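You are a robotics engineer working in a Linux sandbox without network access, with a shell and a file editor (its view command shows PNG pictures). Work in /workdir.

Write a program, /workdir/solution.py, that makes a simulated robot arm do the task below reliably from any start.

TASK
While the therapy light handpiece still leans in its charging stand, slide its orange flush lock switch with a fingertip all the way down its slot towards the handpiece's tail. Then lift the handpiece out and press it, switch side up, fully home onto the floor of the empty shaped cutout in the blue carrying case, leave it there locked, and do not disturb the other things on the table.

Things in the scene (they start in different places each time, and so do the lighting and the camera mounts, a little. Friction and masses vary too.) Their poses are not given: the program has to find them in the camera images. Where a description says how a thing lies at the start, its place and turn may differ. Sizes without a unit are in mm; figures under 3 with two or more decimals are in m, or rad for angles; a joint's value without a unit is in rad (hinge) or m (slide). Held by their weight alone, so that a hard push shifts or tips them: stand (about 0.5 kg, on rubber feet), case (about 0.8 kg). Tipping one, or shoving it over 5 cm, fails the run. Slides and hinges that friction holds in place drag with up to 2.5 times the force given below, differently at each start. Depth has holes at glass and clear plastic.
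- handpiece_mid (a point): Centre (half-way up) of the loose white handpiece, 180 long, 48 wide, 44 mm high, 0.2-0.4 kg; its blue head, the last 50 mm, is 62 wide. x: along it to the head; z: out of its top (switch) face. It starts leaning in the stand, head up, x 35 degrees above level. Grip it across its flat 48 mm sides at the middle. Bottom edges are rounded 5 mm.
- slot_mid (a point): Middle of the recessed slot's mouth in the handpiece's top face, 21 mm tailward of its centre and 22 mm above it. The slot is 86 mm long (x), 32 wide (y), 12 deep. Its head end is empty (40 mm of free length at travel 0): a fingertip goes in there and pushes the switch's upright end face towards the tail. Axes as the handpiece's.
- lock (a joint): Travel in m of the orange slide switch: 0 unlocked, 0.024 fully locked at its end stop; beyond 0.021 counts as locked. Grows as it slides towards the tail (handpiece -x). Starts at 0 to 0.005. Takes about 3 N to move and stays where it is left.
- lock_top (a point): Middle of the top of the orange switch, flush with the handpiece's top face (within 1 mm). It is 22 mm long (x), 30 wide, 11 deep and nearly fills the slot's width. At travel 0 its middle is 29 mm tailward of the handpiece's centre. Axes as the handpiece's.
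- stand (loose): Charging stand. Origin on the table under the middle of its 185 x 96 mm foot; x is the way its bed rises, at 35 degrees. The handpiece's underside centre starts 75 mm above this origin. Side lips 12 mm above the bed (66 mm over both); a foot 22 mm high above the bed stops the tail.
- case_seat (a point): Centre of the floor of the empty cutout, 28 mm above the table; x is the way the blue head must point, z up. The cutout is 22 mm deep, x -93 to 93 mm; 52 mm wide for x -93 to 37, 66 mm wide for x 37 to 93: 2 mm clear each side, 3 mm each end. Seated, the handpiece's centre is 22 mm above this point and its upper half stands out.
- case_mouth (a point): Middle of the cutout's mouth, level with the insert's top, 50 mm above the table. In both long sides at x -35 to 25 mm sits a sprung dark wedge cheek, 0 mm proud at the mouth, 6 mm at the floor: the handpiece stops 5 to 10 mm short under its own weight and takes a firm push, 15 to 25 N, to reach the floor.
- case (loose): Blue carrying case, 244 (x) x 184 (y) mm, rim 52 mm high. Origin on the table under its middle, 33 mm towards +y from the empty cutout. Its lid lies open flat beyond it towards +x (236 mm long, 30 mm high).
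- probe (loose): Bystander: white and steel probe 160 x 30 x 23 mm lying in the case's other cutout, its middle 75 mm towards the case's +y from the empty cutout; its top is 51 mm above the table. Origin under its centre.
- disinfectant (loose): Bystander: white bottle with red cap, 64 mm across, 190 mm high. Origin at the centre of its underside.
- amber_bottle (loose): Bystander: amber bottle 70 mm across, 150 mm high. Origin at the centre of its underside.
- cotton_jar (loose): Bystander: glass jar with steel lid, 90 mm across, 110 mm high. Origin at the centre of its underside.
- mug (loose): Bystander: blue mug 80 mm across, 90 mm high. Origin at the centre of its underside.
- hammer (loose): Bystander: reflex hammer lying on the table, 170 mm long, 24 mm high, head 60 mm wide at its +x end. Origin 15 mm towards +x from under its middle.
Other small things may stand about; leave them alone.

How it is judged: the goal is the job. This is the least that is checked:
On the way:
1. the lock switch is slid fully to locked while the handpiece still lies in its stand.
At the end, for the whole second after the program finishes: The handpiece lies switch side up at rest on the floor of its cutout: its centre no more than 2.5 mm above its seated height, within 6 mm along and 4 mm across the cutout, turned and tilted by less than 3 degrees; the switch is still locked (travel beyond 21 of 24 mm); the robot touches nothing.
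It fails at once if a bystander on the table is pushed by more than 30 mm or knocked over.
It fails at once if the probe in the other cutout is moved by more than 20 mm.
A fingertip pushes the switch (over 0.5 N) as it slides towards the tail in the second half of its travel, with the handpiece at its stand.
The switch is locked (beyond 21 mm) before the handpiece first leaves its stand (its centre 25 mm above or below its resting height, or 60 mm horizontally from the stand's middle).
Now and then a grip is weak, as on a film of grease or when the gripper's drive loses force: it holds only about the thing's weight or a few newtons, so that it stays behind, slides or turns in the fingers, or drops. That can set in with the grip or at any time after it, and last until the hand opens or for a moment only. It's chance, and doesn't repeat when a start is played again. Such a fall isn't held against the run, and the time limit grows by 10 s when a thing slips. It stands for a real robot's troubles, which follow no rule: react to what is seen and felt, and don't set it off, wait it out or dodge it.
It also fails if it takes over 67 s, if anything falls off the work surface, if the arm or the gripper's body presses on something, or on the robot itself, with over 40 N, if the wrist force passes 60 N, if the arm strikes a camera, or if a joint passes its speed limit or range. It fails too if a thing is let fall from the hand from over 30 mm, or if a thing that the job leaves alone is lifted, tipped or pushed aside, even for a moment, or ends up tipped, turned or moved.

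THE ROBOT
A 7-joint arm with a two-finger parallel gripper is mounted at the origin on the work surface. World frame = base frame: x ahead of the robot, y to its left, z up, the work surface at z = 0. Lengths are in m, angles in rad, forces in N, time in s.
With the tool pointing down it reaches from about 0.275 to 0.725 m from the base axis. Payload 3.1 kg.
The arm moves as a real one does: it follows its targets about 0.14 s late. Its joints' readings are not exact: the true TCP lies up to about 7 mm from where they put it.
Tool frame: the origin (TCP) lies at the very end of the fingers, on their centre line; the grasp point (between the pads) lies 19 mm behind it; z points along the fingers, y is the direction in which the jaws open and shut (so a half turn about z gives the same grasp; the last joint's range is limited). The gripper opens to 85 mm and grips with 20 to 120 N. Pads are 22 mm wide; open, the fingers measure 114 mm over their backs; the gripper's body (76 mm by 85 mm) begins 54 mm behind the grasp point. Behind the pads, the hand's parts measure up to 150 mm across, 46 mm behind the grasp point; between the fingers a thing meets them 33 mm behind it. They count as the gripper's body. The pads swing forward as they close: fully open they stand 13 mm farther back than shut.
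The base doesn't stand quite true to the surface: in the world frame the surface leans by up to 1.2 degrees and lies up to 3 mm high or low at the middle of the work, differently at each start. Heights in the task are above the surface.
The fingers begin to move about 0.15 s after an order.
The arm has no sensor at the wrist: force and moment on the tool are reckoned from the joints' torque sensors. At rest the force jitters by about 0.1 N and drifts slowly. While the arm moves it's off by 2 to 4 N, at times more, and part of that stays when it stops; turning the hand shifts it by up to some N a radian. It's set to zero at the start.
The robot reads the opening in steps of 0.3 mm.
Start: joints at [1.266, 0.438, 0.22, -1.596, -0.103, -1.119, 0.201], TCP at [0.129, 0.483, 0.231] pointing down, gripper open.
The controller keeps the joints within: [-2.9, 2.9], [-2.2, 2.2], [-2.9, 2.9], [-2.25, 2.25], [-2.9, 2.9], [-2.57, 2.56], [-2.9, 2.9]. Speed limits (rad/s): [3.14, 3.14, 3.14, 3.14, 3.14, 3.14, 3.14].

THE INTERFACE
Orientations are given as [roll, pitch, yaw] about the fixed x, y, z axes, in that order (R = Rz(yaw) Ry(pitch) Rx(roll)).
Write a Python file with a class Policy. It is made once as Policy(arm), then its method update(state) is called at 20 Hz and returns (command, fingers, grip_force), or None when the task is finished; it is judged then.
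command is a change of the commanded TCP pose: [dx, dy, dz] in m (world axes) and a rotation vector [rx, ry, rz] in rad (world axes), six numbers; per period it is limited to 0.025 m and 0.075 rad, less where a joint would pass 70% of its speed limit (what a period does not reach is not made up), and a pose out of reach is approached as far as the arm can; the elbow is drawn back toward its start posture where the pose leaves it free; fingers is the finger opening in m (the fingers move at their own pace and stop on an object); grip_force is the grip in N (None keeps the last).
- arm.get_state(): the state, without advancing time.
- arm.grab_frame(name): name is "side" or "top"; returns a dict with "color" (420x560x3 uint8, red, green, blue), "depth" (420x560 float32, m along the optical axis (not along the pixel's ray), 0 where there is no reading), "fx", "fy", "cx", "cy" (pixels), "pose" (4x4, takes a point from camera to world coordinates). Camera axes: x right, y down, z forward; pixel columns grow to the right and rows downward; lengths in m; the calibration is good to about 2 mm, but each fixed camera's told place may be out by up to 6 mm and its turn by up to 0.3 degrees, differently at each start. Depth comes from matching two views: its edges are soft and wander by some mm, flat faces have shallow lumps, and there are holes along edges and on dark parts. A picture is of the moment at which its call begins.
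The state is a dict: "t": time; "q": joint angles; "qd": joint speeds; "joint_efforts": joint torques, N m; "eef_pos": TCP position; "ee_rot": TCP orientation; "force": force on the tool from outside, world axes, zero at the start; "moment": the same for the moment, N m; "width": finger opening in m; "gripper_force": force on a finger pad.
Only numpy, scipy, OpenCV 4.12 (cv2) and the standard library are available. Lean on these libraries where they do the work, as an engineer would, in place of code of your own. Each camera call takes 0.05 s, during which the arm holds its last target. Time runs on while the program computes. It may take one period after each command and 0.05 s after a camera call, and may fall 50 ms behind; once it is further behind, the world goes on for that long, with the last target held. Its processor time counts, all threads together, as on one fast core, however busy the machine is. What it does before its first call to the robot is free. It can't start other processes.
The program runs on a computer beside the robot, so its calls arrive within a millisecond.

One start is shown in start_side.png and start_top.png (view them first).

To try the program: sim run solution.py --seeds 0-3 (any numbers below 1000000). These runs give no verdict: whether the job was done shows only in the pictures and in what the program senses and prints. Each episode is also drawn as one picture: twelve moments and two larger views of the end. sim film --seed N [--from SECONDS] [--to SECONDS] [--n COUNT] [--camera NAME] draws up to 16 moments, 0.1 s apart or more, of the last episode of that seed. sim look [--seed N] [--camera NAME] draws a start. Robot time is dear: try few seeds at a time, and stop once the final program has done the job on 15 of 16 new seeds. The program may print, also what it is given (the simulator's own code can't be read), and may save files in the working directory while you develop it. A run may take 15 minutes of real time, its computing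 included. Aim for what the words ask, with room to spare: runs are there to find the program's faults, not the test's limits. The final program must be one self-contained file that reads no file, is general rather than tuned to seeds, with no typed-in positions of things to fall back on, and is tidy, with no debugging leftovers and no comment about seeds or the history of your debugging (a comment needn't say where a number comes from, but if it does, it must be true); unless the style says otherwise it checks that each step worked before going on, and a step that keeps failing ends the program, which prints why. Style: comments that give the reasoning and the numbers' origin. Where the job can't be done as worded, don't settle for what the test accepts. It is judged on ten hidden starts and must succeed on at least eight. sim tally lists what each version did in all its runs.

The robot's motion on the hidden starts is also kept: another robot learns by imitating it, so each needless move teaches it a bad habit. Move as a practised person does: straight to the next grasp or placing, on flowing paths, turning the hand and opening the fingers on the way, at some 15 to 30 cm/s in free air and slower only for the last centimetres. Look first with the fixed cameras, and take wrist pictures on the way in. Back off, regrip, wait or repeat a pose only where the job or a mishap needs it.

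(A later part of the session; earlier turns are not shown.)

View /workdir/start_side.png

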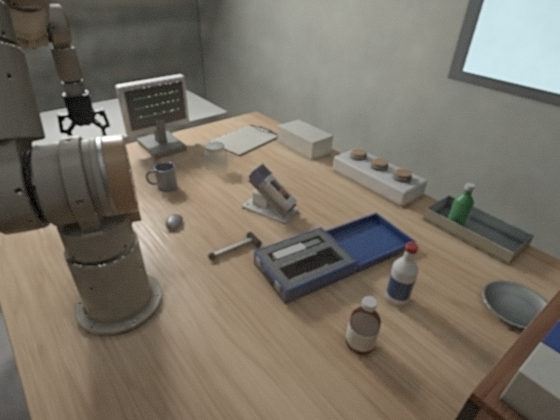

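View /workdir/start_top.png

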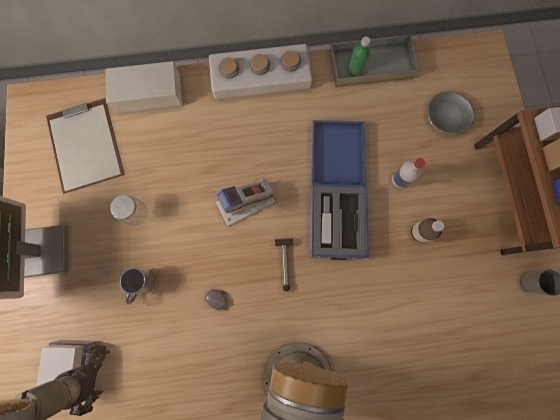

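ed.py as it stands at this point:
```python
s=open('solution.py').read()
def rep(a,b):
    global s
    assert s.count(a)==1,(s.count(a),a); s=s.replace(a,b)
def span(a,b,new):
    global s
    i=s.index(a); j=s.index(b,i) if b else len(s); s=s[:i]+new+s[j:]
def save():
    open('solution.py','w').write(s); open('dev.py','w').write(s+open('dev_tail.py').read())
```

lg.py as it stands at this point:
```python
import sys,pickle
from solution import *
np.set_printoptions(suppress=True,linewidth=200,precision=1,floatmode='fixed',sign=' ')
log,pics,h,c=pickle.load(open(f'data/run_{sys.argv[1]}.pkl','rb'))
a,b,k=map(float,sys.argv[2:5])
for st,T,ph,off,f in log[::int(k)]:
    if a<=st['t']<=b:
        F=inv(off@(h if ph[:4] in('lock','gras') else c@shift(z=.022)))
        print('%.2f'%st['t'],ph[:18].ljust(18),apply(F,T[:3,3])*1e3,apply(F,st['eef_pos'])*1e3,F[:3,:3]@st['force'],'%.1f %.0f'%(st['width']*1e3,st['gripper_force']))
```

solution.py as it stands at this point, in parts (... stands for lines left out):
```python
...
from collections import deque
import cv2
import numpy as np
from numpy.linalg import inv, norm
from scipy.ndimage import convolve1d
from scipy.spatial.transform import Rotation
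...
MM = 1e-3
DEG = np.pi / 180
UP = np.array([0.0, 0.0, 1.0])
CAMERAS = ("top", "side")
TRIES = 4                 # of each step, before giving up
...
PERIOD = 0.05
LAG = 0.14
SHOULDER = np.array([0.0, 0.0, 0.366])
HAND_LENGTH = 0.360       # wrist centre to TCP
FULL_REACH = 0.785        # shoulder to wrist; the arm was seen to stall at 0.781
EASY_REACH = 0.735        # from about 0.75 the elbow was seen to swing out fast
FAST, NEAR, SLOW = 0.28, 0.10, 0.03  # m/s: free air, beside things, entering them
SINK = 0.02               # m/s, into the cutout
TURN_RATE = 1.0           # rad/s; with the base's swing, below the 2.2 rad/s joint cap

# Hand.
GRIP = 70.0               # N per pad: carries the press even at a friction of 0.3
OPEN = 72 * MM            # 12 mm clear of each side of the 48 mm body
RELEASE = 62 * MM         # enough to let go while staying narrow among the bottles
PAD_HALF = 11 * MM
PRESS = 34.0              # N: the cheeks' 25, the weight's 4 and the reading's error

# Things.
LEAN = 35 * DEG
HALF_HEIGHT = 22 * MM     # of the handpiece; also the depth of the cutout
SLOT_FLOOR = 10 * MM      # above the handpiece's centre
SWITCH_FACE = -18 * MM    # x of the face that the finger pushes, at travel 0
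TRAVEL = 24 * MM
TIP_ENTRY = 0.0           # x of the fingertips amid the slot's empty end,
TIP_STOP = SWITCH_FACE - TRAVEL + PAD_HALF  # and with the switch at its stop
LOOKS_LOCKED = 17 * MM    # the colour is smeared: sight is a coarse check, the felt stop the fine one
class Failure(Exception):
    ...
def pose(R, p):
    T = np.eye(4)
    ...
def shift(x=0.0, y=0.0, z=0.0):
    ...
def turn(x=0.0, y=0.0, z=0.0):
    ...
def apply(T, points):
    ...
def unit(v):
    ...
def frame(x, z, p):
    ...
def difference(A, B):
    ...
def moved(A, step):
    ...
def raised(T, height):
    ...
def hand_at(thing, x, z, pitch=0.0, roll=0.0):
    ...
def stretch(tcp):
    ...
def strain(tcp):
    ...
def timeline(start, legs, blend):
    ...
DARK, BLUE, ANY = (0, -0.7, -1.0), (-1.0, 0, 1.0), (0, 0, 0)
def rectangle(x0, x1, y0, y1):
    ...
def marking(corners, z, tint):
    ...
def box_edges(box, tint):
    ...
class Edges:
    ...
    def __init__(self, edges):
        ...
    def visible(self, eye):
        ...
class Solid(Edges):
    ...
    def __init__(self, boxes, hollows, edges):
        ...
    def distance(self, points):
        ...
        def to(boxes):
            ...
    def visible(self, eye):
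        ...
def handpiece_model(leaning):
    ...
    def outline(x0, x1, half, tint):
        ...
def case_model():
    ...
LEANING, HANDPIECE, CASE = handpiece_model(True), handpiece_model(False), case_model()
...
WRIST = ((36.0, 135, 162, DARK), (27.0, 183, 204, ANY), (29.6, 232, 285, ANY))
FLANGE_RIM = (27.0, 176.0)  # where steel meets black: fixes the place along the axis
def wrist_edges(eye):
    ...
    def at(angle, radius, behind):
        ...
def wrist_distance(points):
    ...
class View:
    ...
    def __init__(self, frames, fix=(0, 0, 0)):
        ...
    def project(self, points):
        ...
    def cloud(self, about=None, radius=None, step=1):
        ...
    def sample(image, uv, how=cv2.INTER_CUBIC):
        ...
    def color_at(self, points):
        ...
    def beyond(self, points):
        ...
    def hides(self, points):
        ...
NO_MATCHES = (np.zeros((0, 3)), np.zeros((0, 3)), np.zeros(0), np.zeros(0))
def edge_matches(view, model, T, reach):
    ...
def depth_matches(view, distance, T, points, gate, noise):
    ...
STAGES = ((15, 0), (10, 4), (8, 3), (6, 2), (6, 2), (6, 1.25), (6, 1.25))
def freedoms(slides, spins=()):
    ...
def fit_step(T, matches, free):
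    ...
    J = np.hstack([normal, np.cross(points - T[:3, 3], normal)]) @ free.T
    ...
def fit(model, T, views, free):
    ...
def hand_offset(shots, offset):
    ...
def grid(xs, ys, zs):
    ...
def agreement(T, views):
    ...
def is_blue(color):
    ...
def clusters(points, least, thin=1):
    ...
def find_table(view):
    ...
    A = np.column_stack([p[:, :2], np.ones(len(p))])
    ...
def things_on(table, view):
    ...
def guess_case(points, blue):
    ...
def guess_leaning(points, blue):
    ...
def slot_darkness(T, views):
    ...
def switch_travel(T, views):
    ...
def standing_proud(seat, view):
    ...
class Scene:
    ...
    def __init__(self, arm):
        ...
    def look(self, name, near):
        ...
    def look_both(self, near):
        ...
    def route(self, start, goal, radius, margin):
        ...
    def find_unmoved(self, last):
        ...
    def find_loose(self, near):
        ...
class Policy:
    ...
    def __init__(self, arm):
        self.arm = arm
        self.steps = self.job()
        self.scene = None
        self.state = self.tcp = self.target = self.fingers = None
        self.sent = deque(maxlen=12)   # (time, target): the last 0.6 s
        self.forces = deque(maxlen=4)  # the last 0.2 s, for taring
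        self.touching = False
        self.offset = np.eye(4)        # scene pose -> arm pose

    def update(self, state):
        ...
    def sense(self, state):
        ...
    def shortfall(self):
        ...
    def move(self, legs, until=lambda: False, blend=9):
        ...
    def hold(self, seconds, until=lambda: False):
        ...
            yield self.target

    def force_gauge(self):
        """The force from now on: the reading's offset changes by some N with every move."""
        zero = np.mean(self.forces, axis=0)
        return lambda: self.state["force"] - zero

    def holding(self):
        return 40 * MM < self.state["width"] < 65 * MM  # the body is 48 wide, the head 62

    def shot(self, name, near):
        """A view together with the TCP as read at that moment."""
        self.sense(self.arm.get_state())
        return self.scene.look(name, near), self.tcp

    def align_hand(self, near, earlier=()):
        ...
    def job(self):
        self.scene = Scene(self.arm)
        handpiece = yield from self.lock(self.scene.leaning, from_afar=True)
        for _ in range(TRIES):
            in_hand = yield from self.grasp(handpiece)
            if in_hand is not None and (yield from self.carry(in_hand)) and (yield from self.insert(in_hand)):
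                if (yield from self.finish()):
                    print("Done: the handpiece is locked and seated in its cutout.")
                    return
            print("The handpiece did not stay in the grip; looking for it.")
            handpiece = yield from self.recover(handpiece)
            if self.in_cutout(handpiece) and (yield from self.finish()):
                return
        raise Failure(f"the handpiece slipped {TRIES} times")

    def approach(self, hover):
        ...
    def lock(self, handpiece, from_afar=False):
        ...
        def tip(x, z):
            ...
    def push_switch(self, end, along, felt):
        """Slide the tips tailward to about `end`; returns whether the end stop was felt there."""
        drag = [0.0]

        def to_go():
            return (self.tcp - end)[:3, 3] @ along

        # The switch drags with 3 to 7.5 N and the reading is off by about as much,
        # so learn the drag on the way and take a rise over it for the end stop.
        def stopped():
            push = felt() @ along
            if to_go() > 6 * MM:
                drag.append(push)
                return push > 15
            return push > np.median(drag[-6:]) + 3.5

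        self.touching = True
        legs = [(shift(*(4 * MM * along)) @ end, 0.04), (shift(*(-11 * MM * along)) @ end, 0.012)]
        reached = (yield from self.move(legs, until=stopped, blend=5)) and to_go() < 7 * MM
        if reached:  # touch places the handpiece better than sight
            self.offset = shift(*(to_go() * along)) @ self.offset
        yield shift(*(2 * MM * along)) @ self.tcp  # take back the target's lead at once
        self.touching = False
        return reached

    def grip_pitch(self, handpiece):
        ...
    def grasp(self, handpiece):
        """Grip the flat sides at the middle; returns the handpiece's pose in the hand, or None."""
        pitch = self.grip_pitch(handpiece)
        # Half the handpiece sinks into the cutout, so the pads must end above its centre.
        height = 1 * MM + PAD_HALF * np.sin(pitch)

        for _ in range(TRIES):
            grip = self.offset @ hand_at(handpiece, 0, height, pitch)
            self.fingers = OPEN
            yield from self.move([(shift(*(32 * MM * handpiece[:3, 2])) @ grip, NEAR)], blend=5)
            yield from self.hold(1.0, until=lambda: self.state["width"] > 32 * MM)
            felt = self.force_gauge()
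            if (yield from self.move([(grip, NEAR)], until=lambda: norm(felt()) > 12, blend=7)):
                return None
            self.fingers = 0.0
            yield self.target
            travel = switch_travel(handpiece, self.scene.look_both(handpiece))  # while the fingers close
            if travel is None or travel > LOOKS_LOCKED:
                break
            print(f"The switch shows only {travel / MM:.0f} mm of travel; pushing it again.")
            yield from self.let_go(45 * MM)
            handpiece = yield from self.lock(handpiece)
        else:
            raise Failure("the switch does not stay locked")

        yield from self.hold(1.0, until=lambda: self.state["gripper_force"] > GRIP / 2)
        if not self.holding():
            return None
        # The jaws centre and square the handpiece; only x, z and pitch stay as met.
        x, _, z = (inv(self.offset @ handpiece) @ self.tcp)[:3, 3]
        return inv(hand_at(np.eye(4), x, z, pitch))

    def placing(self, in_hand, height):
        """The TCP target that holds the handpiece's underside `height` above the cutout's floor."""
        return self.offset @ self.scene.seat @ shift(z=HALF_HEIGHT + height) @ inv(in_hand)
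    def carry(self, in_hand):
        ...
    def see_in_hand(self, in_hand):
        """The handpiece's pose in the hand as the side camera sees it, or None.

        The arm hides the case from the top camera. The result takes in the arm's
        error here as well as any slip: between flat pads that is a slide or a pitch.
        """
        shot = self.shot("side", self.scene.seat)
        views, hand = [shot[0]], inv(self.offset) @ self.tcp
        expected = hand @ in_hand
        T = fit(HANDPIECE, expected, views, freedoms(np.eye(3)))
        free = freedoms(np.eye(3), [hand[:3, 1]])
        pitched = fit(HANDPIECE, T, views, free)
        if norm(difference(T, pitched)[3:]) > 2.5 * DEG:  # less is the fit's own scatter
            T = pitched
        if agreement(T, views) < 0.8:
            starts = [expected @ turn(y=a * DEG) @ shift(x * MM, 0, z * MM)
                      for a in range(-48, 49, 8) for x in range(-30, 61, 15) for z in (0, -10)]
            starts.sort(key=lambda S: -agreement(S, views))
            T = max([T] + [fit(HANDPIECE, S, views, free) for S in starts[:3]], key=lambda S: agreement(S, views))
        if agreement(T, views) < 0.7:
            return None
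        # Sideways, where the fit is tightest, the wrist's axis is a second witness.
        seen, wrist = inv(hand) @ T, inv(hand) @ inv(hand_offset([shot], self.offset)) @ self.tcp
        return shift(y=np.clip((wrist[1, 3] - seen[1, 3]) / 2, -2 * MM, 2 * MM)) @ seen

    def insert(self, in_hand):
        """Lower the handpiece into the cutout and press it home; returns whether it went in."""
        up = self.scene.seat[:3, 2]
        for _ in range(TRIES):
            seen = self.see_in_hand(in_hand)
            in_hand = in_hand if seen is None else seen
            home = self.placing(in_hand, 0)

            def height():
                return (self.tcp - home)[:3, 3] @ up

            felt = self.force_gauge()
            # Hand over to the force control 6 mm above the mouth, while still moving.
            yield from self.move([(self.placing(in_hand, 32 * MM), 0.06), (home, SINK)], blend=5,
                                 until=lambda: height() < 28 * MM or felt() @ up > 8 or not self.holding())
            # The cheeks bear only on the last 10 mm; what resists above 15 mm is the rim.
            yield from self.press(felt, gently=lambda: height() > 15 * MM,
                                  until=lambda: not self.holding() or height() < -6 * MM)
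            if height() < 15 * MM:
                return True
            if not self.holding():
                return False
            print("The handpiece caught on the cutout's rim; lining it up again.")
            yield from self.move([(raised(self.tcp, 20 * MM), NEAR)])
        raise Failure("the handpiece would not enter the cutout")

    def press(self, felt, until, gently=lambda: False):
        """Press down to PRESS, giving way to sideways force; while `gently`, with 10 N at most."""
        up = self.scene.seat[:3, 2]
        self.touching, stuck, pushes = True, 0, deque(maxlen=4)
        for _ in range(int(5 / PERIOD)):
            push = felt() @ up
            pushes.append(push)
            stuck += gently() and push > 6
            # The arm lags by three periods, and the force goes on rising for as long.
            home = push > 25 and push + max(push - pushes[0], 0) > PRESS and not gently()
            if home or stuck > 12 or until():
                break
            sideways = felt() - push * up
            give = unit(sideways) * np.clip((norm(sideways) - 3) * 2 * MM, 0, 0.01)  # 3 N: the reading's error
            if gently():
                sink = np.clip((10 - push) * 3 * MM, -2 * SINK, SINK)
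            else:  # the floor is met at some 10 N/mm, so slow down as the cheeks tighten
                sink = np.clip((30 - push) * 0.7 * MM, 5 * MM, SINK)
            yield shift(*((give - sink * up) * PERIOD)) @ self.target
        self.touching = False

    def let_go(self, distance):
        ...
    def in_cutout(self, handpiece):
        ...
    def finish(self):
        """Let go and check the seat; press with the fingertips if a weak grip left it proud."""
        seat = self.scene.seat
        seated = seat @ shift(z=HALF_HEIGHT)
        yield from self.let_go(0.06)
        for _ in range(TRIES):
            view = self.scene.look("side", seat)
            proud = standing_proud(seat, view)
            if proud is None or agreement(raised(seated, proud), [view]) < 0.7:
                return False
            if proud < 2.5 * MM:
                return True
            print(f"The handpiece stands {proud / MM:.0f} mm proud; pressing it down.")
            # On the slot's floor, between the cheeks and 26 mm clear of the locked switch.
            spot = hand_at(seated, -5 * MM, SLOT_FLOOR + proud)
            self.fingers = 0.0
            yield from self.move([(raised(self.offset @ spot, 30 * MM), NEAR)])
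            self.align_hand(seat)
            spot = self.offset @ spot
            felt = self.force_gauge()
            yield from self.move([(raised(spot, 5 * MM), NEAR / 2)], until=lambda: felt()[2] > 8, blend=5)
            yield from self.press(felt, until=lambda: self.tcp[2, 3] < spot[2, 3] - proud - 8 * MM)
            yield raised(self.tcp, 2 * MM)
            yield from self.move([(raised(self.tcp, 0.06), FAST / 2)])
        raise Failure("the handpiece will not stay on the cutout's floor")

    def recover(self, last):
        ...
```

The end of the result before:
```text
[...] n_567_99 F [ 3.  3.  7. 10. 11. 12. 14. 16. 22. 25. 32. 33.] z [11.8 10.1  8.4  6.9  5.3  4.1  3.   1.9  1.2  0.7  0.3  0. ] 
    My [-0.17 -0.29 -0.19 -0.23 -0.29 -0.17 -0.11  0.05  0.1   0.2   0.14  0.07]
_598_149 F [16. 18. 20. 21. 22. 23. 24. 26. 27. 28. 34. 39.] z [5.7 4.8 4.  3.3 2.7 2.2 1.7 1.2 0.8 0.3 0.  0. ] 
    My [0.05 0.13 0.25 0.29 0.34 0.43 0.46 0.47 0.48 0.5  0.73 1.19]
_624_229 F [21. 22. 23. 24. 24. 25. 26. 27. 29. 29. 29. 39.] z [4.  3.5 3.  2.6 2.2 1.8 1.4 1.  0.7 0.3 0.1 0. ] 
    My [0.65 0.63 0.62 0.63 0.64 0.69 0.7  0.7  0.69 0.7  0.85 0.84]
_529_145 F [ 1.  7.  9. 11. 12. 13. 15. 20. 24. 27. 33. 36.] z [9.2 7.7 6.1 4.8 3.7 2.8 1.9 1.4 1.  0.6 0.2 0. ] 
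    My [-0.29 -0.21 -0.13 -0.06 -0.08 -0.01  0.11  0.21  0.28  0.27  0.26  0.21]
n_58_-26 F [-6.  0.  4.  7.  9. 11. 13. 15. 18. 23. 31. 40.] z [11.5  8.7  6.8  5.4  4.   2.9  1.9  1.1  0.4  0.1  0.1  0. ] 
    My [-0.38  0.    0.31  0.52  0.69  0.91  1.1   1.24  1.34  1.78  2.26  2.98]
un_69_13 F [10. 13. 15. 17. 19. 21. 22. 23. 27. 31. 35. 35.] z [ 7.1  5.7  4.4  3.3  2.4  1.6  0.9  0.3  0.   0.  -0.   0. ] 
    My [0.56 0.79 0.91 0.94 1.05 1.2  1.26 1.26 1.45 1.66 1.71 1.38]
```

```bash
cd /workdir; mv data/run_* old/; python3 - <<'E'
from ed import *
rep("PRESS = 34.0              # N: the cheeks' 25, the weight's 4 and the reading's error","PRESS = 40.0              # N as read: the cheeks were read at up to 32; the wrist allows 60")
rep("> 2.5 * DEG:  # less is the fit's own scatter","> 5 * DEG:  # the near finger skews it by up to 4 degrees")
rep("        self.touching = False\n        self.offset","        self.touching = False\n        self.slipped = False           # the grip was felt or seen to give\n        self.offset")
rep("""    def holding(self):
""","""    def holding(self):
        \"\"\"Whether the handpiece is between the fingers; also notes a fading grip.\"\"\"
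        self.slipped |= self.state["gripper_force"] < GRIP / 2
""")
rep("""> GRIP / 2)
        if not self.holding():
            return None
""","""> GRIP / 2)
        self.slipped = False
        if not self.holding() or self.slipped:
            return None
""")
rep("""            in_hand = in_hand if seen is None else seen
""","""            self.slipped |= seen is None or norm(difference(in_hand, seen)[3:]) > DEG
            in_hand = in_hand if seen is None else seen
""")
rep("""            T = max([T] + [fit(HANDPIECE, S, views, free) for S in starts[:3]], key=lambda S: agreement(S, views))
""","""            best = max((fit(HANDPIECE, S, views, free) for S in starts[:3]), key=lambda S: agreement(S, views))
            if agreement(best, views) > agreement(T, views) + 0.1:
                T = best
""")
rep("""            yield from self.press(felt, gently=lambda: height() > 15 * MM,
                                  until=lambda: not self.holding() or height() < -6 * MM)
            if height() < 15 * MM:
""","""            firm = yield from self.press(felt, gently=lambda: height() > 15 * MM,
                                         until=lambda: not self.holding() or height() < -4 * MM)
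            if height() < 15 * MM:
                self.slipped |= not firm
""")
rep("""            home = push > 25 and push + max(push - pushes[0], 0) > PRESS and not gently()
            if home or""","""            firm = push > 25 and push + max(push - pushes[0], 0) > PRESS and not gently()
            if firm or""")
rep("""PERIOD)) @ self.target
        self.touching = False
""","""PERIOD)) @ self.target
        self.touching = False
        return firm
""")
rep('''"""Press down to PRESS, giving way to sideways force; while `gently`, with 10 N at most."""''','''"""Press down, giving way to sideways force; returns whether PRESS was reached.

        While `gently` holds, the push is kept to 10 N.
        """''')
rep("""            if proud < 2.5 * MM:
                return True
            print(f"The handpiece stands {proud / MM:.0f} mm proud; pressing it down.")
""","""            if proud < 2.5 * MM and not self.slipped:
                return True
            print(f"The handpiece may not be home ({proud / MM:+.0f} mm); pressing it down.")
""")
rep("""            yield from self.press(felt, until=lambda: self.tcp[2, 3] < spot[2, 3] - proud - 8 * MM)
""","""            lowest = spot[2, 3] - proud - 8 * MM
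            # Slowly: there may be no give left in the cheeks to soften the contact.
            self.slipped = not (yield from self.press(felt, lambda: self.tcp[2, 3] < lowest, speed=SINK / 2))
""")
rep("def press(self, felt, until, gently=lambda: False):","def press(self, felt, until, gently=lambda: False, speed=SINK):")
rep("-2 * SINK, SINK)","-2 * speed, speed)")
rep("5 * MM, SINK)","5 * MM, speed)")
span("            if in_hand is not None and","        raise Failure(f\"the handpiece slipped",'''            done = (in_hand is not None and (yield from self.carry(in_hand))
                    and (yield from self.insert(in_hand)) and (yield from self.finish()))
            if not done:
                print("The grip did not hold; looking for the handpiece.")
                handpiece = yield from self.recover(handpiece)
                done = self.in_cutout(handpiece) and (yield from self.finish())
            if done:
                print("Done: the handpiece is locked and seated in its cutout.")
                return
''')
rep("        yield from self.let_go(0.06)\n        for _","        for _")
rep("                self.slipped |= not firm\n","                self.slipped |= not firm\n                yield from self.let_go(0.06)\n")
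rep("Let go and check the seat; press","Check the seat; press")
rep("Lower the handpiece into the cutout and press it home; returns","Lower the handpiece into the cutout, press it home and let go; returns")
save()
E
cat > mkf.sh <<'E'
# name, condition, finger opening
cat dev.py > f_$1.py; cat >> f_$1.py <<X
def _fault(s,r):
    ph=s.stack(); t=s.state['t']
    if ph.startswith('carry') and not hasattr(s,'t0'): s.t0=t
    if hasattr(s,'t0') and not hasattr(s,'over'):
        dt=t-s.t0
        if r[1]>0.05: s.over=1
        elif $2: return r[0],$3,20
    return r
Policy.fault=_fault
X
E
bash mkf.sh stay "dt<0.6" 0.052; bash mkf.sh drop "1.3<dt<1.7" 0.056;  bash mkf.sh press "ph=='insert/press'" 0.0485; bash mkf.sh light "dt>0.7" 0.0474
for p in "stay 0" "drop 2" "press 5" "light 8"; do set -- $p; sim run f_$1.py --seeds $2-$2; done
```

```text
seed 0: ran (23.29 s, 0.09 s of it while the program computed)
  peaks (forces smoothed over 0.04 s; joint_speed as a share of its limit): {'wrist_N': 39.23, 'joint_speed': 0.36}
  printed:
    t 3.4 offset [-5.1, 1.7, 1.1]
    travel [None, np.float64(0.021865711137669407)]
    The grip did not hold; looking for the handpiece.
    t 10.3 offset [-5.8, -0.1, 2.3]
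    in_cutout [35.3, 289.6, 42.9, 0.0, -35.0, 83.0] case moved [0.0, 0.0, 0.0, -0.0, 0.0, 0.0]
    travel [None, np.float64(0.021064592532618682)]
    t 14.6 inhand [-0.7, -0.0, 1.1, -180.0, 0.0, 0.0] [-4.5, -3.0, 0.1, -0.0, 0.0, -0.0]
    proud -0.0008382630105738843
    The handpiece may not be home (-1 mm); pressing it down.
    t 19.3 offset [-3.5, 4.6, -3.1]
    proud -0.0013239810918371092
    Done: the handpiece is locked and seated in its cutout.
    log 546_132 [545.7, 131.9, 98.4, 0.2, -35.8, 88.0] [539.8, -159.4, 29.3, 0.8, 0.1, 5.7]
seed 0 drawn, picture: /workdir/pics/film_39_0.png
1 run
seed 2: ran (22.12 s, 0.12 s of it while the program computed)
  peaks (forces smoothed over 0.04 s; joint_speed as a share of its limit): {'wrist_N': 35.9, 'joint_speed': 0.36}
  printed:
    t 3.5 offset [-8.4, -1.1, -0.9]
    travel [None, np.float64(0.021490970485387836)]
    The grip did not hold; looking for the handpiece.
    t 13.4 offset [-7.4, 0.8, -3.6]
    in_cutout [14.9, 183.6, -28.0, 1.0, -0.7, 9.3] case moved [-0.0, 0.0, 0.0, -0.0, 0.0, -0.0]
    travel [None, np.float64(0.0230076828811357)]
    t 16.8 inhand [-1.2, -0.0, 1.0, -180.0, 0.0, 0.0] [-2.3, -1.1, 1.6, -0.0, 0.0, 0.0]
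    proud 0.0008811571923401477
    Done: the handpiece is locked and seated in its cutout.
    log 596_126 [595.7, 126.5, 94.7, -0.1, -36.0, 70.8] [512.6, -296.8, 22.7, 0.9, -0.2, -11.3]
seed 2 drawn, picture: /workdir/pics/film_40_2.png
1 run
seed 5: ran (20.61 s, 0.06 s of it while the program computed)
  peaks (forces smoothed over 0.04 s; joint_speed as a share of its limit): {'wrist_N': 38.11, 'joint_speed': 0.62}
  printed:
    t 4.5 offset [3.1, 4.3, -2.1]
    travel [None, np.float64(0.02357313385336697)]
    t 11.8 inhand [-0.3, -0.0, 0.1, -180.0, 0.0, 0.0] [5.4, 1.3, 1.2, 0.0, 0.0, -0.0]
    proud 0.006227339232249298
    The handpiece may not be home (+6 mm); pressing it down.
    t 15.6 offset [-1.2, 3.6, -1.7]
    proud -0.0011877439931668524
    Done: the handpiece is locked and seated in its cutout.
    log 522_-212 [521.6, -212.3, 90.7, 0.5, -36.1, 69.7] [528.2, 136.1, 32.6, 1.1, 0.2, -11.7]
seed 5 drawn, picture: /workdir/pics/film_41_5.png
1 run
seed 8: ran (19.75 s, 0.05 s of it while the program computed)
  peaks (forces smoothed over 0.04 s; joint_speed as a share of its limit): {'wrist_N': 43.02, 'joint_speed': 0.37}
  printed:
    t 3.4 offset [-4.4, 5.4, 0.8]
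    travel [None, np.float64(0.021399492523213447)]
    t 10.8 inhand [-0.5, -0.0, 1.1, -180.0, 0.0, 0.0] [-0.1, -1.9, 2.0, 0.0, 0.0, 0.0]
    proud 0.00011536792190942544
    The handpiece may not be home (+0 mm); pressing it down.
    t 15.6 offset [-3.0, 8.9, 0.1]
    proud 0.00049761359134547
    Done: the handpiece is locked and seated in its cutout.
    log 544_158 [543.8, 158.3, 90.6, 0.6, -34.9, 93.3] [605.7, -176.6, 25.9, -0.2, 0.4, -3.4]
seed 8 drawn, picture: /workdir/pics/film_42_8.png
1 run
```

View /workdir/pics/film_40_2.png

```bash
cd /workdir; python3 lg.py 546_132 8 12.2 3;  python3 lg.py 546_132 14.5 18.3 3; sed -n '/^class Policy/,$p' solution.py
```

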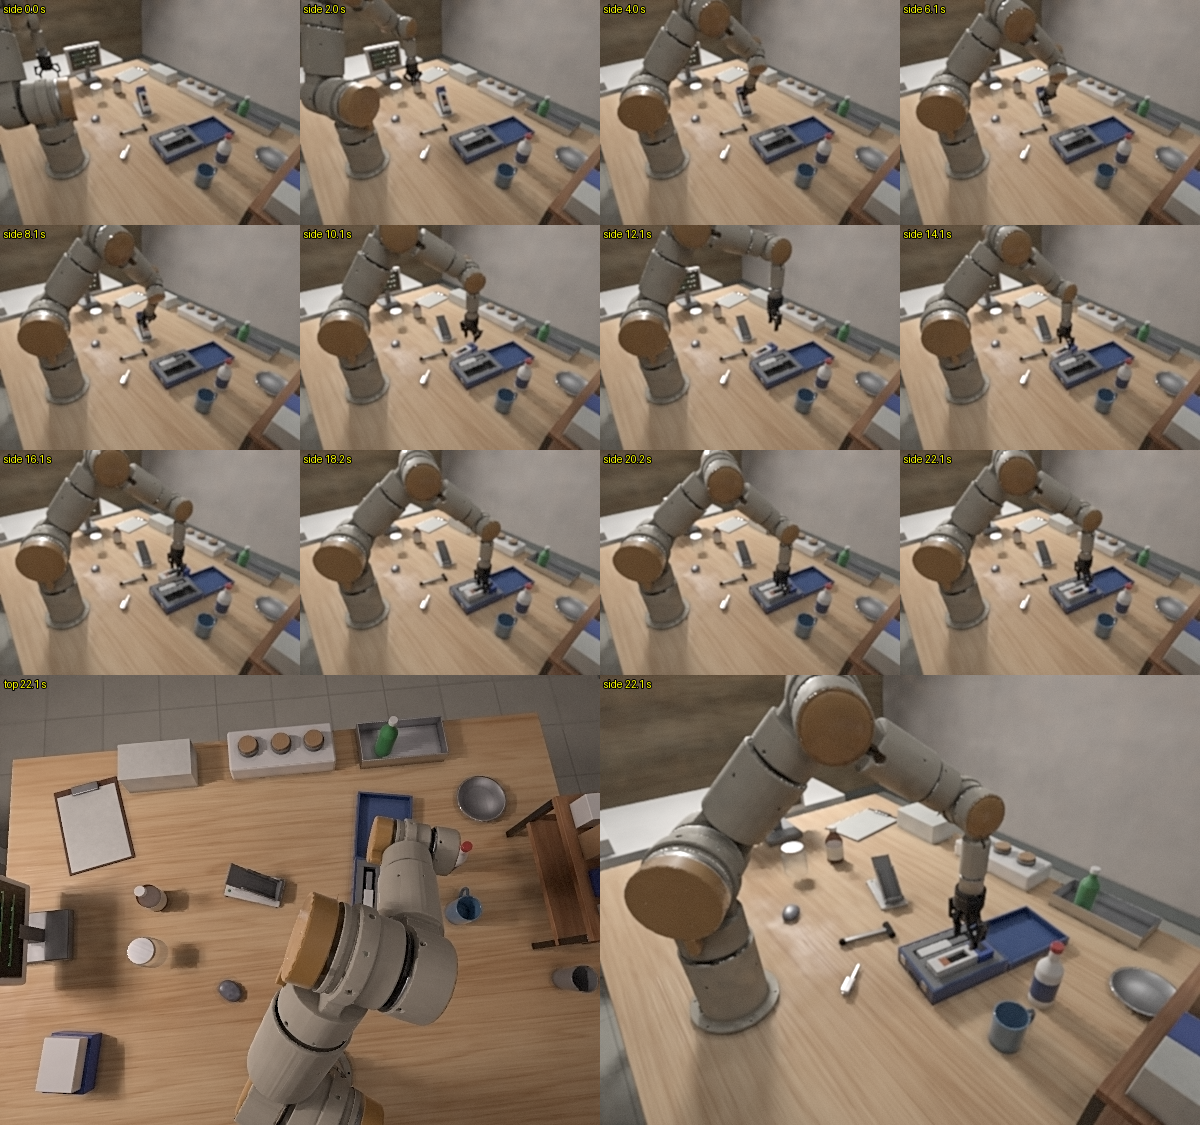

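```text
8.04 carry/move         [  34.7  289.7   43.9] [  34.9  290.6   44.3] [-2.5  3.5  1.7] 46.2 73
8.19 carry/move         [  34.7  289.7   47.5] [  35.7  290.5   44.2] [ 1.8 -2.0 10.8] 46.2 75
8.34 carry/move         [  34.6  289.9   61.9] [  35.1  291.4   44.0] [ 0.1  0.5  2.7] 52.1 0
8.49 carry/move         [  34.5  289.6   91.6] [  31.5  291.9   54.1] [ 0.9  0.6 -0.0] 52.1 1
8.64 carry/move         [  33.3  279.8  116.8] [  31.4  288.9   81.5] [-2.3  0.1  1.7] 52.1 0
8.79 carry/move         [  30.5  255.7  121.0] [  33.6  283.7  110.1] [-0.8  2.0  2.1] 52.1 0
8.94 recover/let_go     [  33.2  258.6  122.1] [  33.3  259.1  121.3] [-2.4 -0.3  2.4] 38.8 0
9.09 recover/let_go/mov [  32.9  257.0  124.7] [  32.0  246.4  122.3] [-1.9 -2.5  1.7] 16.3 0
9.24 recover/let_go/mov [  31.7  251.5  133.7] [  33.0  255.7  123.0] [-1.5 -0.1  2.3] 37.0 0
9.39 recover/let_go/mov [  31.0  248.3  138.9] [  29.7  256.0  128.5] [-0.8  1.6  0.4] 59.1 0
9.54 recover/move       [  31.0  248.2  138.9] [  32.2  249.6  136.9] [-0.3 -0.9  0.5] 61.9 0
9.79 recover/move       [  31.0  249.3  132.0] [  31.7  248.0  138.2] [-1.5 -1.3  0.6] 61.9 0
9.94 recover/move       [  31.1  252.5  111.2] [  32.5  248.6  136.3] [-1.0 -1.6  4.1] 72.1 0
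10.09 recover/move       [  31.1  255.0   94.9] [  30.9  251.4  118.1] [-0.8  1.6  3.1] 72.1 0
10.24 recover/move       [  31.2  255.4   92.0] [  29.2  254.1   98.4] [-1.0 -0.1  0.7] 72.1 0
10.49 grasp/move         [-1.4 -1.5 52.7] [-2.0 -2.1 58.8] [ 1.0  1.5  1.5] 72.1 0
10.64 grasp/move         [-0.8 -1.0 38.6] [-3.5 -5.0 56.6] [ 0.8  1.2  2.8] 72.1 0
10.79 grasp/move         [-0.5 -0.9 33.2] [-4.2 -4.0 43.9] [ 1.3  2.1  2.1] 72.1 0
10.94 grasp/move         [-0.5 -0.9 30.3] [-2.0  0.3 33.8] [ 1.3  2.3  0.4] 72.1 0
11.09 grasp/move         [-0.5 -0.8 18.2] [-0.6 -1.0 31.6] [ 0.7  2.0  1.3] 72.1 0
11.24 grasp/move         [-0.5 -0.7  5.3] [-0.4 -0.7 21.1] [-0.7  3.0  0.8] 72.1 0
11.39 grasp/move         [-0.5 -0.7  1.3] [ 0.1  0.8  6.9] [ 0.8  3.1  0.3] 72.1 0
11.54 grasp/hold         [-0.5 -0.7  1.2] [ 0.2  0.8  0.9] [ 0.6  2.3  0.1] 72.1 0
11.79 grasp/hold         [-0.5 -0.7  1.2] [ 0.2  0.1  0.7] [ 0.5  1.8  0.0] 51.7 0
11.94 carry/move         [  35.3  289.0   45.3] [  35.3  289.6   44.1] [-0.6 -3.6  7.9] 46.2 74
12.09 carry/move         [  35.3  289.2   55.2] [  35.0  290.2   43.8] [-0.7 -1.2 -0.2] 47.1 29
14.69 insert/move        [  1.0   0.2  49.9] [ 0.1 -1.3 50.8] [ 2.0 -3.6 -5.3] 45.9 78
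14.84 insert/move        [  2.9   1.4  42.4] [ 0.3 -1.6 49.2] [ 1.5 -3.9 -4.9] 45.9 78
14.99 insert/move        [  4.8   2.7  34.4] [ 2.8 -0.4 44.5] [ 1.9 -3.3 -4.2] 45.9 78
15.14 insert/move        [  5.2   3.0  30.3] [  3.7   2.1  35.0] [ 0.1 -3.2 -4.4] 45.9 78
15.29 insert/move        [  5.2   3.0  27.3] [  4.4   2.6  29.8] [ 1.4 -3.9 -3.8] 45.9 78
15.44 insert/press       [  5.2   3.0  24.3] [  4.9   2.2  27.2] [ 0.8 -4.3 -4.3] 45.9 78
15.59 insert/press       [  5.2   3.0  21.3] [  5.0   2.4  24.1] [ 1.3 -4.7 -4.5] 45.9 78
15.74 insert/press       [  5.2   3.0  18.3] [  4.9   2.4  21.0] [ 3.2 -3.6 -4.5] 45.9 78
15.89 insert/press       [  5.2   3.0  15.3] [  4.9   2.5  17.9] [ 1.9 -2.7 -4.7] 45.9 78
16.04 insert/press       [  5.2   3.0  12.3] [  4.9   2.5  14.9] [ 2.2 -2.6 -4.7] 45.9 78
16.19 insert/press       [ 5.2  3.0  9.3] [  4.9   2.5  11.9] [ 2.6 -2.0 -4.6] 45.9 78
16.34 insert/press       [ 5.1  3.2  7.2] [ 5.3  2.3  9.7] [ 0.0 -0.4  6.7] 45.9 79
16.49 insert/press       [ 5.0  3.5  5.5] [ 5.5  2.3  7.7] [ 0.7  0.2  9.7] 45.9 80
16.64 insert/press       [ 4.9  3.9  4.2] [ 5.7  2.3  6.4] [  0.3   1.0  12.5] 45.9 80
16.79 insert/press       [ 4.8  4.3  3.0] [ 5.8  2.4  5.2] [  0.3   0.2  13.5] 45.9 80
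16.94 insert/press       [ 4.7  4.5  2.1] [ 5.9  2.4  4.3] [ 0.6 -0.8 15.7] 45.9 80
17.09 insert/press       [ 4.7  4.5  1.3] [ 5.9  2.5  3.6] [ 0.7 -0.7 18.2] 45.9 81
17.24 insert/press       [ 4.7  4.6  0.5] [ 6.0  2.4  2.9] [ 0.4 -0.6 19.2] 45.9 81
17.39 insert/press       [ 4.7  4.6 -0.2] [ 6.1  2.4  2.2] [ 0.7 -1.4 20.3] 45.9 81
17.54 insert/press       [ 4.7  4.6 -1.0] [ 6.1  2.4  1.6] [-0.4 -1.7 21.6] 45.9 81
17.69 insert/press       [ 4.4  4.9 -1.7] [ 6.0  2.4  1.2] [-2.2 -0.4 26.6] 45.9 82
17.84 insert/let_go/move [ 6.0  2.4  3.3] [ 6.0  2.3  1.2] [-4.4  2.5 35.9] 45.9 83
17.99 insert/let_go/move [  6.0   2.4  15.2] [ 4.5  2.7 -1.6] [ 0.2 -3.3 -1.9] 59.1 0
18.14 insert/let_go/move [  5.9   2.5  40.5] [ 2.3  3.5  6.1] [ 3.1 -2.9 -2.2] 61.9 0
18.29 insert/let_go/move [  5.9   2.6  58.5] [  3.4   1.9  31.5] [ 3.8 -4.1 -1.2] 61.9 0
class Policy:
    """The steps are generators that yield the arm's next TCP target, one per period."""

    def __init__(self, arm):
        self.arm = arm
        self.steps = self.job()
        self.scene = None
        self.state = self.tcp = self.target = self.fingers = None
        self.sent = deque(maxlen=12)   # (time, target): the last 0.6 s
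        self.forces = deque(maxlen=4)  # the last 0.2 s, for taring
        self.touching = False
        self.slipped = False           # the grip was felt or seen to give
        self.offset = np.eye(4)        # scene pose -> arm pose

    def update(self, state):
        self.sense(state)
        self.forces.append(state["force"])
        if self.target is None:
            self.target, self.fingers = self.tcp, state["width"]
        shortfall = self.shortfall()
        try:
            target = next(self.steps)
        except StopIteration:
            return None
        except Failure as reason:
            print(f"Stopped: {reason}.")
            return None
        command = difference(self.target, target) + shortfall
        self.target = target
        self.sent.append((self.arm.get_state()["t"], target))
        return command, self.fingers, GRIP

    def sense(self, state):
        self.state = state
        self.tcp = pose(Rotation.from_euler("xyz", state["ee_rot"]).as_matrix(), state["eef_pos"])

    def shortfall(self):
        """Make up motion that the controller dropped: commands are only increments.

        The arm should be where it was sent LAG ago. A miss larger than its usual
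        wander is fed back gently; not in contact, where that would build up force.
        """
        if self.touching or len(self.sent) < self.sent.maxlen:
            return np.zeros(6)
        times = [t for t, _ in self.sent]
        misses = np.array([difference(self.tcp, T) for _, T in self.sent])
        miss = np.array([np.interp(self.state["t"] - LAG - PERIOD / 2, times, m) for m in misses.T])
        pace = misses[-1, :3] - misses[-6, :3]
        # The lag itself varies, so a miss along the path says little.
        miss[:3] -= pace * np.clip(miss[:3] @ pace / max(pace @ pace, 1e-12), -0.3, 0.3)
        wander = np.repeat([0.04 * norm(pace), 0.001 + 0.4 * norm(pace)], 3)
        return 0.12 * (miss - np.clip(miss, -wander, wander))

    # ---- motion and touch

    def move(self, legs, until=lambda: False, blend=9):
        """Flow through the legs; returns True if `until` cut the move short."""
        for target in timeline(self.target, legs, blend):
            if until():
                return True
            yield target
        return False

    def hold(self, seconds, until=lambda: False):
        end = self.state["t"] + seconds
        while self.state["t"] < end and not until():
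            yield self.target

    def force_gauge(self):
        """The force from now on: the reading's offset changes by some N with every move."""
        zero = np.mean(self.forces, axis=0)
        return lambda: self.state["force"] - zero

    def holding(self):
        """Whether the handpiece is between the fingers; also notes a fading grip."""
        self.slipped |= self.state["gripper_force"] < GRIP / 2
        return 40 * MM < self.state["width"] < 65 * MM  # the body is 48 wide, the head 62

    def shot(self, name, near):
        """A view together with the TCP as read at that moment."""
        self.sense(self.arm.get_state())
        return self.scene.look(name, near), self.tcp

    def align_hand(self, near, earlier=()):
        """Measure the hand-to-camera offset here; it changes with the arm's posture."""
        self.offset = hand_offset([self.shot(name, near) for name in CAMERAS] + list(earlier), self.offset)

    # ---- the steps

    def job(self):
        self.scene = Scene(self.arm)
        handpiece = yield from self.lock(self.scene.leaning, from_afar=True)
        for _ in range(TRIES):
            in_hand = yield from self.grasp(handpiece)
            done = (in_hand is not None and (yield from self.carry(in_hand))
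                    and (yield from self.insert(in_hand)) and (yield from self.finish()))
            if not done:
                print("The grip did not hold; looking for the handpiece.")
                handpiece = yield from self.recover(handpiece)
                done = self.in_cutout(handpiece) and (yield from self.finish())
            if done:
                print("Done: the handpiece is locked and seated in its cutout.")
                return
        raise Failure(f"the handpiece slipped {TRIES} times")

    def approach(self, hover):
        """Fly to `hover`; returns the shots of the wrist taken on the way.

        Seen from less than about 50 degrees off its axis the wrist's range is poor. In
        that case the hand ends its tilt on the last stretch and is pictured before it.
        """
        sight = unit(self.scene.first[1].eye - hover[:3, 3])
        upright = np.clip(50 * DEG - np.arccos(-sight @ hover[:3, 2]), 0, 22 * DEG)
        corner = hover @ shift(z=-0.08) @ turn(y=-upright)
        legs = self.scene.route(self.target, corner, 0.09, 0.04) + [(hover, FAST / 2)]
        path = list(timeline(self.target, legs, blend=9))
        if upright < 5 * DEG:
            yield from path
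            return []
        at = int(np.argmin([norm((T - corner)[:3, 3]) for T in path]))
        yield from path[:at + 1]
        yield path[at + 2]  # a double step keeps the arm going through the camera call
        shot = self.shot("side", hover)
        yield from path[at + 3:]
        return [shot]

    def lock(self, handpiece, from_afar=False):
        """Put the shut fingertips into the slot's empty end and push the switch to its stop."""
        # Square to the top face is best. Where that over-stretches the arm, lean;
        # sideways by preference, as the tips are thinner (about 14 mm) than they are wide.
        pitch, roll = DEG * np.array(min(
            ((p, r) for p in range(0, 10, 3) for r in range(-16, 17, 4)),
            key=lambda a: a[0] ** 2 + (0.6 * a[1]) ** 2
            + strain(hand_at(handpiece, TIP_STOP, HALF_HEIGHT, a[0] * DEG, a[1] * DEG))))
        floor = SLOT_FLOOR + PAD_HALF * np.sin(pitch) + 7 * MM * abs(np.sin(roll))
        # Off the floor, so that only the switch is felt, yet well down its 11 mm face.
        deep = floor + 4.5 * MM - PAD_HALF * np.sin(pitch)
        clear = floor + 17 * MM
        out = handpiece[:3, 2]

        def tip(x, z):
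            return self.offset @ hand_at(handpiece, x, z, pitch, roll)

        self.fingers = 0.0
        hover, earlier = tip(TIP_ENTRY, clear + 15 * MM), []
        if from_afar:
            earlier = yield from self.approach(hover)
        else:
            yield from self.move([(hover, NEAR)])
        for _ in range(TRIES):
            self.align_hand(handpiece, earlier)
            felt = self.force_gauge()
            legs = [(tip(TIP_ENTRY, z), speed) for z, speed in
                    ((clear, NEAR / 2), (deep + 5 * MM, SLOW), (deep, SLOW / 2))]
            inside = True
            if (yield from self.move(legs, until=lambda: felt() @ out > 6, blend=5)):
                # Stopped early: on the floor, or else on the top face 12 mm above it.
                error = (self.tcp - tip(TIP_ENTRY, floor))[:3, 3] @ out
                inside = error < 8 * MM
                if inside:
                    self.offset = shift(*(error * out)) @ self.offset
                yield shift(*(3 * MM * out)) @ self.tcp
                yield from self.hold(0.5, until=lambda: felt() @ out < 3)
            if inside and (yield from self.push_switch(tip(TIP_STOP, deep), handpiece[:3, 0], felt)):
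                yield from self.move([(tip(TIP_STOP + 18 * MM, clear), NEAR)], blend=3)
                return handpiece
            print("The fingertips missed the switch; trying again.")
            deep -= 1.5 * MM * inside  # they may have slid over its top
            yield from self.move([(shift(*(20 * MM * out)) @ self.target, NEAR),
                                  (tip(TIP_ENTRY, clear + 15 * MM), NEAR)])
            nudged = self.scene.find_unmoved(handpiece)
            handpiece = handpiece if nudged is None else nudged
        raise Failure("the switch would not slide to its stop")

    def push_switch(self, end, along, felt):
        """Slide the tips tailward to about `end`; returns whether the end stop was felt there."""
        drag = [0.0]

        def to_go():
            return (self.tcp - end)[:3, 3] @ along

        # The switch drags with 3 to 7.5 N and the reading is off by about as much,
        # so learn the drag on the way and take a rise over it for the end stop.
        def stopped():
            push = felt() @ along
            if to_go() > 6 * MM:
                drag.append(push)
                return push > 15
            return push > np.median(drag[-6:]) + 3.5

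        self.touching = True
        legs = [(shift(*(4 * MM * along)) @ end, 0.04), (shift(*(-11 * MM * along)) @ end, 0.012)]
        reached = (yield from self.move(legs, until=stopped, blend=5)) and to_go() < 7 * MM
        if reached:  # touch places the handpiece better than sight
            self.offset = shift(*(to_go() * along)) @ self.offset
        yield shift(*(2 * MM * along)) @ self.tcp  # take back the target's lead at once
        self.touching = False
        return reached

    def grip_pitch(self, handpiece):
        """Leaning the hand towards the head shortens the reach at the stand and
        lengthens it at the case; lean only as far as the stand needs it."""
        seated = self.scene.seat @ shift(z=HALF_HEIGHT)
        return DEG * min(range(0, 23, 2), key=lambda a: (a / 2) ** 2 + sum(
            strain(raised(hand_at(T, 0, 0, a * DEG), 0.04)) for T in (handpiece, seated)))

    def grasp(self, handpiece):
        """Grip the flat sides at the middle; returns the handpiece's pose in the hand, or None."""
        pitch = self.grip_pitch(handpiece)
        # Half the handpiece sinks into the cutout, so the pads must end above its centre.
        height = 1 * MM + PAD_HALF * np.sin(pitch)

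        for _ in range(TRIES):
            grip = self.offset @ hand_at(handpiece, 0, height, pitch)
            self.fingers = OPEN
            yield from self.move([(shift(*(32 * MM * handpiece[:3, 2])) @ grip, NEAR)], blend=5)
            yield from self.hold(1.0, until=lambda: self.state["width"] > 32 * MM)
            felt = self.force_gauge()
            if (yield from self.move([(grip, NEAR)], until=lambda: norm(felt()) > 12, blend=7)):
                return None
            self.fingers = 0.0
            yield self.target
            travel = switch_travel(handpiece, self.scene.look_both(handpiece))  # while the fingers close
            if travel is None or travel > LOOKS_LOCKED:
                break
            print(f"The switch shows only {travel / MM:.0f} mm of travel; pushing it again.")
            yield from self.let_go(45 * MM)
            handpiece = yield from self.lock(handpiece)
        else:
            raise Failure("the switch does not stay locked")

        yield from self.hold(1.0, until=lambda: self.state["gripper_force"] > GRIP / 2)
        self.slipped = False
        if not self.holding() or self.slipped:
            return None
        # The jaws centre and square the handpiece; only x, z and pitch stay as met.
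        x, _, z = (inv(self.offset @ handpiece) @ self.tcp)[:3, 3]
        return inv(hand_at(np.eye(4), x, z, pitch))

    def placing(self, in_hand, height):
        """The TCP target that holds the handpiece's underside `height` above the cutout's floor."""
        return self.offset @ self.scene.seat @ shift(z=HALF_HEIGHT + height) @ inv(in_hand)

    def carry(self, in_hand):
        """Lift out and swing over the cutout; returns whether the handpiece came along."""
        # Straight up leaves the stand's bed, lips and foot at once; 80 mm up, the
        # levelled handpiece clears the top of the bed.
        lifted = raised(self.target, 0.08)
        legs = [(raised(self.target, 0.02), NEAR), (lifted, FAST)]
        legs += self.scene.route(lifted, self.placing(in_hand, 0.10), 0.10, 0.045)
        legs.append((self.placing(in_hand, 0.05), FAST / 2))
        return not (yield from self.move(legs, until=lambda: not self.holding()))

    def see_in_hand(self, in_hand):
        """The handpiece's pose in the hand as the side camera sees it, or None.

        The arm hides the case from the top camera. The result takes in the arm's
        error here as well as any slip: between flat pads that is a slide or a pitch.
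        """
        shot = self.shot("side", self.scene.seat)
        views, hand = [shot[0]], inv(self.offset) @ self.tcp
        expected = hand @ in_hand
        T = fit(HANDPIECE, expected, views, freedoms(np.eye(3)))
        free = freedoms(np.eye(3), [hand[:3, 1]])
        pitched = fit(HANDPIECE, T, views, free)
        if norm(difference(T, pitched)[3:]) > 5 * DEG:  # the near finger skews it by up to 4 degrees
            T = pitched
        if agreement(T, views) < 0.8:
            starts = [expected @ turn(y=a * DEG) @ shift(x * MM, 0, z * MM)
                      for a in range(-48, 49, 8) for x in range(-30, 61, 15) for z in (0, -10)]
            starts.sort(key=lambda S: -agreement(S, views))
            best = max((fit(HANDPIECE, S, views, free) for S in starts[:3]), key=lambda S: agreement(S, views))
            if agreement(best, views) > agreement(T, views) + 0.1:
                T = best
        if agreement(T, views) < 0.7:
            return None
        # Sideways, where the fit is tightest, the wrist's axis is a second witness.
        seen, wrist = inv(hand) @ T, inv(hand) @ inv(hand_offset([shot], self.offset)) @ self.tcp
        return shift(y=np.clip((wrist[1, 3] - seen[1, 3]) / 2, -2 * MM, 2 * MM)) @ seen

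    def insert(self, in_hand):
        """Lower the handpiece into the cutout, press it home and let go; returns whether it went in."""
        up = self.scene.seat[:3, 2]
        for _ in range(TRIES):
            seen = self.see_in_hand(in_hand)
            self.slipped |= seen is None or norm(difference(in_hand, seen)[3:]) > DEG
            in_hand = in_hand if seen is None else seen
            home = self.placing(in_hand, 0)

            def height():
                return (self.tcp - home)[:3, 3] @ up

            felt = self.force_gauge()
            # Hand over to the force control 6 mm above the mouth, while still moving.
            yield from self.move([(self.placing(in_hand, 32 * MM), 0.06), (home, SINK)], blend=5,
                                 until=lambda: height() < 28 * MM or felt() @ up > 8 or not self.holding())
            # The cheeks bear only on the last 10 mm; what resists above 15 mm is the rim.
            firm = yield from self.press(felt, gently=lambda: height() > 15 * MM,
                                         until=lambda: not self.holding() or height() < -4 * MM)
            if height() < 15 * MM:
                self.slipped |= not firm
                yield from self.let_go(0.06)
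                return True
            if not self.holding():
                return False
            print("The handpiece caught on the cutout's rim; lining it up again.")
            yield from self.move([(raised(self.tcp, 20 * MM), NEAR)])
        raise Failure("the handpiece would not enter the cutout")

    def press(self, felt, until, gently=lambda: False, speed=SINK):
        """Press down, giving way to sideways force; returns whether PRESS was reached.

        While `gently` holds, the push is kept to 10 N.
        """
        up = self.scene.seat[:3, 2]
        self.touching, stuck, pushes = True, 0, deque(maxlen=4)
        for _ in range(int(5 / PERIOD)):
            push = felt() @ up
            pushes.append(push)
            stuck += gently() and push > 6
            # The arm lags by three periods, and the force goes on rising for as long.
            firm = push > 25 and push + max(push - pushes[0], 0) > PRESS and not gently()
            if firm or stuck > 12 or until():
                break
            sideways = felt() - push * up
            give = unit(sideways) * np.clip((norm(sideways) - 3) * 2 * MM, 0, 0.01)  # 3 N: the reading's error
            if gently():
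                sink = np.clip((10 - push) * 3 * MM, -2 * speed, speed)
            else:  # the floor is met at some 10 N/mm, so slow down as the cheeks tighten
                sink = np.clip((30 - push) * 0.7 * MM, 5 * MM, speed)
            yield shift(*((give - sink * up) * PERIOD)) @ self.target
        self.touching = False
        return firm

    def let_go(self, distance):
        """Open the fingers and draw them back along their own axis."""
        self.fingers = max(RELEASE, self.state["width"] + 10 * MM)
        # The arm needs about 0.3 s to unload and reverse; by then the fingers are open.
        yield self.tcp @ shift(z=-1 * MM)
        yield from self.move([(self.target @ shift(z=-distance), FAST * 0.7)])

    def in_cutout(self, handpiece):
        local = inv(self.scene.seat) @ handpiece
        x, y, z = local[:3, 3] - HALF_HEIGHT * UP
        return abs(x) < 7 * MM and abs(y) < 5 * MM and z < 15 * MM and min(np.diag(local)) > np.cos(10 * DEG)

    def finish(self):
        """Check the seat; press with the fingertips if a weak grip left it proud."""
        seat = self.scene.seat
        seated = seat @ shift(z=HALF_HEIGHT)
        for _ in range(TRIES):
            view = self.scene.look("side", seat)
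            proud = standing_proud(seat, view)
            if proud is None or agreement(raised(seated, proud), [view]) < 0.7:
                return False
            if proud < 2.5 * MM and not self.slipped:
                return True
            print(f"The handpiece may not be home ({proud / MM:+.0f} mm); pressing it down.")
            # On the slot's floor, between the cheeks and 26 mm clear of the locked switch.
            spot = hand_at(seated, -5 * MM, SLOT_FLOOR + proud)
            self.fingers = 0.0
            yield from self.move([(raised(self.offset @ spot, 30 * MM), NEAR)])
            self.align_hand(seat)
            spot = self.offset @ spot
            felt = self.force_gauge()
            yield from self.move([(raised(spot, 5 * MM), NEAR / 2)], until=lambda: felt()[2] > 8, blend=5)
            lowest = spot[2, 3] - proud - 8 * MM
            # Slowly: there may be no give left in the cheeks to soften the contact.
            self.slipped = not (yield from self.press(felt, lambda: self.tcp[2, 3] < lowest, speed=SINK / 2))
            yield raised(self.tcp, 2 * MM)
            yield from self.move([(raised(self.tcp, 0.06), FAST / 2)])
        raise Failure("the handpiece will not stay on the cutout's floor")

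    def recover(self, last):
        """Find the handpiece after a slip and bring the open hand above it; returns its pose."""
        yield from self.let_go(0.02)
        self.fingers = OPEN
        handpiece = self.scene.find_unmoved(last)
        # If it fell, lift the hand out of the picture; if that is not enough, swing the arm aside.
        x, y, _ = self.tcp[:3, 3]
        above = hand_at(turn(z=np.arctan2(y, x)), min(np.hypot(x, y), 0.55), 0.26)
        for aside in (above, turn(z=0.6) @ above):
            if handpiece is None:
                yield from self.move([(aside, FAST)])
                handpiece = self.scene.find_loose(above)
        if handpiece is None or handpiece[2, 2] < np.cos(50 * DEG):
            raise Failure("the fallen handpiece is not to be seen lying switch side up")
        hover = self.offset @ hand_at(handpiece, 0, 0.06, self.grip_pitch(handpiece))
        far = norm((hover - self.target)[:2, 3]) > 0.08
        yield from self.move((self.scene.route(self.target, raised(hover, 0.06), 0.09, 0.04) if far else [])
                             + [(hover, FAST * 0.7)])
        self.align_hand(handpiece)
        return handpiece
```

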